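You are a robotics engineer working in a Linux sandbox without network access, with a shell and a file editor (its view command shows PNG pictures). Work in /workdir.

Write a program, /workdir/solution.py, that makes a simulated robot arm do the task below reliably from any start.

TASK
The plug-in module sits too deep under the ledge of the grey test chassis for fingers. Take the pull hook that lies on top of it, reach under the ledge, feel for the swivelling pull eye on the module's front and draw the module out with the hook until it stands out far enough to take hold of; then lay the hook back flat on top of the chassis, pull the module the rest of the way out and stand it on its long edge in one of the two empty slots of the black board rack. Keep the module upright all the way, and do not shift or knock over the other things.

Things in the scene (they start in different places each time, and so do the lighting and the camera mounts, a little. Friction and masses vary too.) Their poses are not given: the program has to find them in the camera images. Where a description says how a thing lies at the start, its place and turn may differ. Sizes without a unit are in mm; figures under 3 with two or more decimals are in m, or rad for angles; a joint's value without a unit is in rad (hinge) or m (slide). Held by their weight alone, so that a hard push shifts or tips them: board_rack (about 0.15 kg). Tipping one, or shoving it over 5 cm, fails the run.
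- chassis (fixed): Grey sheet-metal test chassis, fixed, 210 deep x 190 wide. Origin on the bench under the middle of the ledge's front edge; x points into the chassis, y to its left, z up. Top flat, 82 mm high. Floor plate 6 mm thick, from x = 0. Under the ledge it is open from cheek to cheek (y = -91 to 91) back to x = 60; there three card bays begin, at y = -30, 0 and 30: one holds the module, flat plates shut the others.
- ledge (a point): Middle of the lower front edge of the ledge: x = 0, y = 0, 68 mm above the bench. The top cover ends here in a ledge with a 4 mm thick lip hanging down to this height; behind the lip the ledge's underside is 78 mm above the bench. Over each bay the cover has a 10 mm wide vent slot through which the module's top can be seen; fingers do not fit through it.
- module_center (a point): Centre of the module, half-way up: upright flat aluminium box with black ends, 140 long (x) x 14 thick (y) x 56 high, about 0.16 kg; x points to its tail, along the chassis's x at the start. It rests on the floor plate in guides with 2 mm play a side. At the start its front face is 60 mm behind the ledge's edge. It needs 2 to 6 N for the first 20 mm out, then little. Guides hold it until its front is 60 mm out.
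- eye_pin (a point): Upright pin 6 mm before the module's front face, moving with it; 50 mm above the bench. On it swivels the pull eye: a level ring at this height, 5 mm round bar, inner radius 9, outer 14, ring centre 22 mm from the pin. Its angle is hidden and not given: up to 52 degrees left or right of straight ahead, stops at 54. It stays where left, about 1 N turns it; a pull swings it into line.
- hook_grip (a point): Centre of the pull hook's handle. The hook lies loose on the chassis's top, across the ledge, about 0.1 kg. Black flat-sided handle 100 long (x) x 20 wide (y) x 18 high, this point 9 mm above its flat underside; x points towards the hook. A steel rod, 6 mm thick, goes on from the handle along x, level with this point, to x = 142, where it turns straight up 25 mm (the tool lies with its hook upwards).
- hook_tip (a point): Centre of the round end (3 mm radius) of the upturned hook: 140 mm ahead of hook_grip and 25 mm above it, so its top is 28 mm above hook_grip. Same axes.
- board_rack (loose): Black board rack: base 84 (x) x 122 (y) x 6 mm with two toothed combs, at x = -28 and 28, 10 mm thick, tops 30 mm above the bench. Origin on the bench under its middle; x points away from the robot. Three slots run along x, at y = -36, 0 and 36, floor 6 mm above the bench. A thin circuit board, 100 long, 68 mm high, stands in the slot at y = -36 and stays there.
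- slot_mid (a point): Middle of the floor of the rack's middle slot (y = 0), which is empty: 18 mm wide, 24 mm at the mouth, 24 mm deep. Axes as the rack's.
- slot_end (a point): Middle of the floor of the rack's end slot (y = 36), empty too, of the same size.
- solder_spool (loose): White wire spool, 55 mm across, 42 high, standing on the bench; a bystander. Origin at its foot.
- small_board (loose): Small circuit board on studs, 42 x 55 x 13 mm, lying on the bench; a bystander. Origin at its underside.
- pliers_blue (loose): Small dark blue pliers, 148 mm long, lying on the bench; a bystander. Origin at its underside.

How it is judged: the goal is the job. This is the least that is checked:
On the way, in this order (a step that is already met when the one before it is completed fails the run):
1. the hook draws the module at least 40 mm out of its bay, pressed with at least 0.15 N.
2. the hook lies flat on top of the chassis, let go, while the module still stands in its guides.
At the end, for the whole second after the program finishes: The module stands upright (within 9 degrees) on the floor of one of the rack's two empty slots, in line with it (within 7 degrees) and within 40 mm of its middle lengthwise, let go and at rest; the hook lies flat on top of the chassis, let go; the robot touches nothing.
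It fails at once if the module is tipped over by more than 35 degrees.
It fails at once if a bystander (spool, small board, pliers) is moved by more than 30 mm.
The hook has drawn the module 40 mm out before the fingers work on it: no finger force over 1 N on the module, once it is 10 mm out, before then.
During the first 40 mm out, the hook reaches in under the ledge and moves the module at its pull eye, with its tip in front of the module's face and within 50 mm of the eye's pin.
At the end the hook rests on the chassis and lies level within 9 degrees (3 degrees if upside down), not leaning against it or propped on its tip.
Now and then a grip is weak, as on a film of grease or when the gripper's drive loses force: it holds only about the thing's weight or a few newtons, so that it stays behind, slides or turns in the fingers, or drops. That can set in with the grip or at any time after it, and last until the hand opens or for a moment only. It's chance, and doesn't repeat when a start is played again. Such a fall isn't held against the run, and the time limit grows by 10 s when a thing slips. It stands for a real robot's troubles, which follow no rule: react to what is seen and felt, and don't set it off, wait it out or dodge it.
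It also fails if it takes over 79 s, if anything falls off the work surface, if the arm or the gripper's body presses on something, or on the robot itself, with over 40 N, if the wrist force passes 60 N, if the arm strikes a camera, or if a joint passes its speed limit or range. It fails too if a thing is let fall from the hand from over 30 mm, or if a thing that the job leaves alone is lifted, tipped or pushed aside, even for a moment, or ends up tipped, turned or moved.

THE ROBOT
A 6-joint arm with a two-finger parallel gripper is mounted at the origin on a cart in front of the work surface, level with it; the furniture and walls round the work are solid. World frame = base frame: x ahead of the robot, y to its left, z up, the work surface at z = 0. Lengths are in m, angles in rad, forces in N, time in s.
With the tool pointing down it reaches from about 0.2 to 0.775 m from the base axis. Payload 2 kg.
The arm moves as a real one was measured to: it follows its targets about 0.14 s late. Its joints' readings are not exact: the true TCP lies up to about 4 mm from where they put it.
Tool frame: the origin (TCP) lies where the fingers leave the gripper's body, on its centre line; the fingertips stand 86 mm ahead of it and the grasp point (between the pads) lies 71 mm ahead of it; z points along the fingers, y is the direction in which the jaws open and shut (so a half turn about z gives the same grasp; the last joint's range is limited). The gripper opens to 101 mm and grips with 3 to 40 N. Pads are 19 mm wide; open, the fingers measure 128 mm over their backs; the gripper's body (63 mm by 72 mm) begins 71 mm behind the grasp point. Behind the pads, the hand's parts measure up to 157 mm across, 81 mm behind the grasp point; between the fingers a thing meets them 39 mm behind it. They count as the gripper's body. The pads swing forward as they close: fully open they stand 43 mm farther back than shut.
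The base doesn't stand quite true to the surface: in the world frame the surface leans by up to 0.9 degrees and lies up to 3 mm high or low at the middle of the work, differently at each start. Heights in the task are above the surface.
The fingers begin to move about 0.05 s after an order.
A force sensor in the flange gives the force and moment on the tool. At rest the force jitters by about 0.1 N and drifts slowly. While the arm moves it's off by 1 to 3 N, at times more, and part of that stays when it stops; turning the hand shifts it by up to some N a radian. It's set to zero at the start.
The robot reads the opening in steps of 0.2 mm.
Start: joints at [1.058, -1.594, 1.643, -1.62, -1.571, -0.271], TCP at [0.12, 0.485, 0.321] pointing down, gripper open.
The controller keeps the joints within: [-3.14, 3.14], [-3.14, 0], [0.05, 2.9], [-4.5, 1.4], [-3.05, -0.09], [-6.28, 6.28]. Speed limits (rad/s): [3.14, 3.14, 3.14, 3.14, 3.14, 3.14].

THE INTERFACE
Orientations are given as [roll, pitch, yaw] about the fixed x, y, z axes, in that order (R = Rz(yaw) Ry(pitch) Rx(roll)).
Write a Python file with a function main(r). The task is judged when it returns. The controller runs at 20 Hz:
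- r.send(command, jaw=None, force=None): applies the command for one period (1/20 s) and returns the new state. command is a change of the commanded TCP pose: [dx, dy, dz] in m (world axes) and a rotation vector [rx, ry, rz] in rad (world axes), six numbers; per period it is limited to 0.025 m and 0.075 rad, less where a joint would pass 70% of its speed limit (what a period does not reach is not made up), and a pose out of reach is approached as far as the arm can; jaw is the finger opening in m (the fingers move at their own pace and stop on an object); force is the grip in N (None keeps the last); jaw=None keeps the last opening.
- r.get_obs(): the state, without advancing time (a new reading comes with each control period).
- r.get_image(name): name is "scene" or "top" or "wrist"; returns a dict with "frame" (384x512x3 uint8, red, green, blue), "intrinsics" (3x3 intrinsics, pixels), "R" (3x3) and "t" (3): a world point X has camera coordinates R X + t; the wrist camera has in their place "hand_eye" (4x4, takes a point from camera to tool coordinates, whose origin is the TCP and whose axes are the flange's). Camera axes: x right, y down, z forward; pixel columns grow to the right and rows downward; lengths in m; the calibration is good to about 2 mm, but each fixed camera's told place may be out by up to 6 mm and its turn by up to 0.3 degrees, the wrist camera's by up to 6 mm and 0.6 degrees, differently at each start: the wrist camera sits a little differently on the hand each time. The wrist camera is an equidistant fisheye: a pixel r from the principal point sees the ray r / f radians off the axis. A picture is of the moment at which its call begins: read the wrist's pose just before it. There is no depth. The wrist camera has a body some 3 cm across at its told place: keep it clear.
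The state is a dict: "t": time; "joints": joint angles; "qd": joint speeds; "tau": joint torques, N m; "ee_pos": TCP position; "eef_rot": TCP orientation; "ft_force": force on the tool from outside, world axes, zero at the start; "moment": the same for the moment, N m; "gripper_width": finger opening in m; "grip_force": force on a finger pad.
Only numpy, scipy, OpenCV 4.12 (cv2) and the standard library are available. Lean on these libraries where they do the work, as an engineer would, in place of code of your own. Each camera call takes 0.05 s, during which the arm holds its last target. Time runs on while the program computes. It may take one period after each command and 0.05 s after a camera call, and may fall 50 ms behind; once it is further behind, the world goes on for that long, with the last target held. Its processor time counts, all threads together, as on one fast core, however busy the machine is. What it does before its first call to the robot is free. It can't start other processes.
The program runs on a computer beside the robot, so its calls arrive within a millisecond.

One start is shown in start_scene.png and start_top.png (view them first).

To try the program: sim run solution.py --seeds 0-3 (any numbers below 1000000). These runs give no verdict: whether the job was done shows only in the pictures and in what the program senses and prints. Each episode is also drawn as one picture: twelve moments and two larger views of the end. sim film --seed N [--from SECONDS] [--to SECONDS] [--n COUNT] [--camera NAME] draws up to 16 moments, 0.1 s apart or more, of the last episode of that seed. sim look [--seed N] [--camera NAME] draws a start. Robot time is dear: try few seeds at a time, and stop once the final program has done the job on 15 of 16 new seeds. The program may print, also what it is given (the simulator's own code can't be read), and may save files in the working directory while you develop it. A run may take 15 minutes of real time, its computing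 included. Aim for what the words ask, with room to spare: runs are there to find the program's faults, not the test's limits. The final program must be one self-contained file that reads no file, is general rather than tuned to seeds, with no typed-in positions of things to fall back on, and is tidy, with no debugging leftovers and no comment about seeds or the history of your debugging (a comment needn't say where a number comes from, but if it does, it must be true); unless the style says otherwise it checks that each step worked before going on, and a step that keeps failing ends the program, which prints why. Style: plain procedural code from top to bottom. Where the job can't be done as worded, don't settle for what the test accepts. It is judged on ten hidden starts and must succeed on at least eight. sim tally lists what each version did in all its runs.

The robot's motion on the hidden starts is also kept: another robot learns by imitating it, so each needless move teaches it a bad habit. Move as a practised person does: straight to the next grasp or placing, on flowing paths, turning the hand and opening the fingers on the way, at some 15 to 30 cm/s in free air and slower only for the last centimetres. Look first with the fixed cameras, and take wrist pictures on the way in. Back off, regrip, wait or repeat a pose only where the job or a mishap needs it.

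View /workdir/start_scene.png

View /workdir/start_top.png

```bash
cd /workdir; ls -la; sim --help; sim run --help; sim film --help; sim look --help; nproc; python3 -V
```

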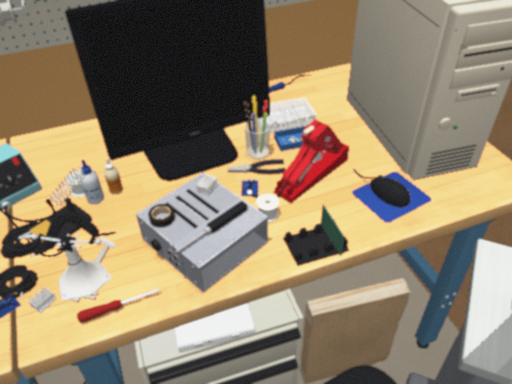

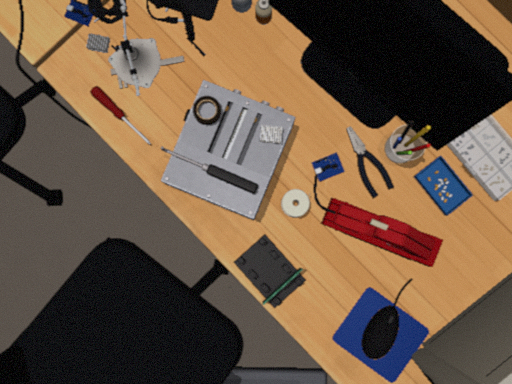

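```text
total 688
drwxr-xr-x  3 agent agent   4096 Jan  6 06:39 .
drwxr-xr-x 23 root  root    4096 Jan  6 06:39 ..
drwxr-xr-x  2 agent agent   4096 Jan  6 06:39 pics
-rw-r--r--  1 agent agent 318986 Jan  1  1970 start_scene.png
-rw-r--r--  1 agent agent 371136 Jan  1  1970 start_top.png
usage: sim [-h] {run,look,film,tally} ...

positional arguments:
  {run,look,film,tally}

options:
  -h, --help            show this help message and exit
usage: sim run [-h] [--seeds SEEDS] [--film] program

positional arguments:
  program

options:
  -h, --help     show this help message and exit
  --seeds SEEDS
  --film
usage: sim film [-h] [--seed SEED] [--from START] [--to STOP] [--n N]
                [--camera CAMERA]

options:
  -h, --help       show this help message and exit
  --seed SEED
  --from START
  --to STOP
  --n N
  --camera CAMERA
usage: sim look [-h] [--seed SEED] [--camera CAMERA]

options:
  -h, --help       show this help message and exit
  --seed SEED
  --camera CAMERA
4
Python 3.13.15
```

```bash
cd /workdir; for s in 0 1 2; do sim look --seed $s; done; sim look --seed 0 --camera wrist; ls pics; sim tally; python3 -c "import cv2,scipy,numpy;print(cv2.__version__,scipy.__version__,numpy.__version__)"; pip list 2>/dev/null
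```

```text
picture: /workdir/pics/look_1.png
picture: /workdir/pics/look_2.png
picture: /workdir/pics/look_3.png
picture: /workdir/pics/look_4.png
look_1.png
look_2.png
look_3.png
look_4.png
no runs yet
4.12.0 1.16.1 2.3.5
```

View /workdir/pics/look_1.png

View /workdir/pics/look_2.png

View /workdir/pics/look_4.png

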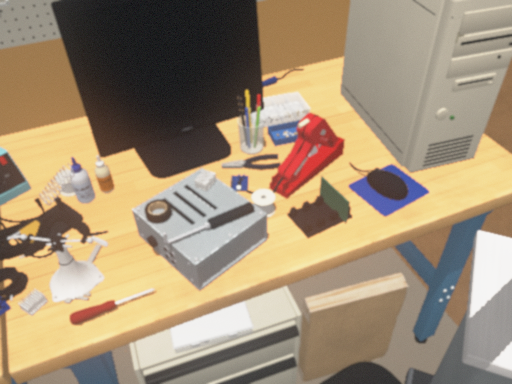

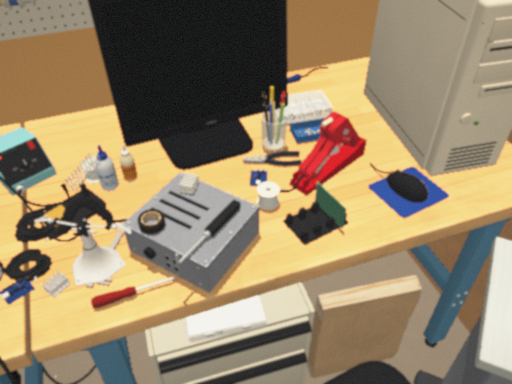

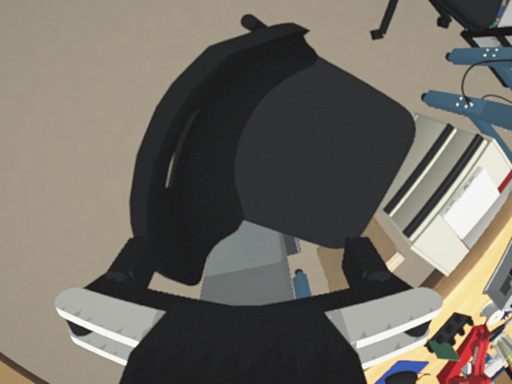

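```bash
mkdir -p /workdir/dev/data; cd /workdir; cat > dev/grab.py <<'E'
import pickle, os, glob
def main(r):
    d={n:r.get_image(n) for n in ("scene","top","wrist")}
    d["obs"]=r.get_obs()
    n=len(glob.glob("/workdir/dev/data/s_*.pkl"))
    pickle.dump(d,open("/workdir/dev/data/s_%03d.pkl"%n,"wb"))
    if n==0:
        for k,v in d.items(): print(k,{a:b for a,b in v.items() if a!="frame"})
    print(n)
E
time sim run dev/grab.py --seeds 0; ls dev/data
```

```text
seed 0: ran (1.45 s)
  peaks (forces smoothed over 0.04 s; joint_speed as a share of its limit): {'wrist_N': 0.03, 'joint_speed': 0.0}
  printed:
    scene {'intrinsics': array([[479.24875852,   0.        , 255.94465678],
           [  0.        , 479.24875852, 199.18712348],
           [  0.        ,   0.        ,   1.        ]]), 'R': array([[-0.92928271, -0.36881428, -0.02024036],
           [-0.24365231,  0.65325928, -0.71685833],
           [ 0.2776098 , -0.66123244, -0.696925  ]]), 't': array([0.55866798, 0.20435426, 0.90537507])}
    top {'intrinsics': array([[711.39592887,   0.        , 254.7652286 ],
           [  0.        , 711.39592887, 189.51548645],
           [  0.        ,   0.        ,   1.        ]]), 'R': array([[ 0.00267746, -0.99997414, -0.0066751 ],
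           [-0.99691162, -0.00214523, -0.07850241],
           [ 0.07848606,  0.00686468, -0.99689158]]), 't': array([0.04110883, 0.6333385 , 1.36223951])}
    wrist {'intrinsics': array([[297.31863964,   0.        , 257.17844959],
           [  0.        , 297.31863964, 190.58450668],
           [  0.        ,   0.        ,   1.        ]]), 'hand_eye': array([[-1.01504751e-03, -9.28049696e-01, -3.72455007e-01,
             8.41664653e-02],
           [ 9.99999459e-01, -8.57186481e-04, -5.89427727e-04,
             7.19247335e-03],
           [ 2.27754826e-04, -3.72455404e-01,  9.28050064e-01,
            -8.73440875e-02],
           [ 0.00000000e+00,  0.00000000e+00,  0.00000000e+00,
             1.00000000e+00]])}
    obs {'t': 0.15, 'joints': array([ 1.05768 , -1.593888,  1.6434  , -1.6203  , -1.5708  , -0.271296]), 'qd': array([-6.16514626e-05,  6.60734396e-04, -1.49319397e-03, -9.63640264e-04,
            8.65393124e-05, -8.59089289e-04]), 'tau': array([ 2.12664050e-02, -2.17029406e+01, -2.24973836e+01, -2.40181744e+00,
           -2.32749825e-02,  8.55632157e-03]), 'ee_pos': array([0.11972359, 0.4854495 , 0.32118809]), 'eef_rot': array([3.14159135e+00, 9.00658386e-06, 1.32897600e+00]), 'ft_force': array([-0.02108442,  0.07022026, -0.08476979]), 'moment': array([-0.00722302,  0.00418121,  0.01284322]), 'grip_force': 0.0, 'gripper_width': 0.10084800000000001}
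    0
1 run
s_000.pkl

real	0m6.140s
user	0m0.034s
sys	0m0.011s
```

```bash
cd /workdir; sim run dev/grab.py --seeds 1-15 | grep -c ran; cat > dev/v.py <<'E'
import pickle,glob,cv2,numpy as np
D=[pickle.load(open(f,'rb')) for f in sorted(glob.glob('/workdir/dev/data/s_*.pkl'))]
def rect(c,z,x0,x1,y0,y1,res):
    # view: up=+x, left=+y
    xs=np.arange(x1,x0,-res); ys=np.arange(y1,y0,-res)
    X,Y=np.meshgrid(xs,ys,indexing='ij')
    P=np.stack([X,Y,np.full_like(X,z)],-1)@c['R'].T+c['t']
    p=P@c['intrinsics'].T
    return cv2.remap(c['frame'],(p[...,0]/p[...,2]).astype('f4'),(p[...,1]/p[...,2]).astype('f4'),cv2.INTER_CUBIC)
def save(n,im): cv2.imwrite('/workdir/pics/'+n+'.png',im[...,::-1])
def grid(L,n):
    L=list(L)
    while len(L)%n: L.append(L[0]*0)
    return np.vstack([np.hstack(L[i:i+n]) for i in range(0,len(L),n)])
if __name__=='__main__':
    save('a',grid([rect(d['top'],0.082,0.3,0.8,-0.15,0.35,0.00115) for d in D],4))
    save('b',grid([rect(d['top'],0.082,0.33,0.8,-0.12,0.32,0.0005) for d in D[:2]]+[rect(d['scene'],0.082,0.33,0.8,-0.12,0.32,0.0005) for d in D[:2]],2))
    print([-d['scene']['R'].T@d['scene']['t'] for d in D[:3]],[-d['top']['R'].T@d['top']['t'] for d in D[:3]])
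E
python3 dev/v.py
```

View /workdir/pics/a.png

View /workdir/pics/b.png

```text
15
[array([0.31761089, 0.67121178, 0.78877922]), array([0.31065029, 0.6692342 , 0.79453731]), array([0.34332377, 0.69680369, 0.78606272])] [array([0.52435564, 0.03311509, 1.4079981 ]), array([0.50626617, 0.01178146, 1.42862217]), array([0.54116905, 0.03533038, 1.40162828])]
```

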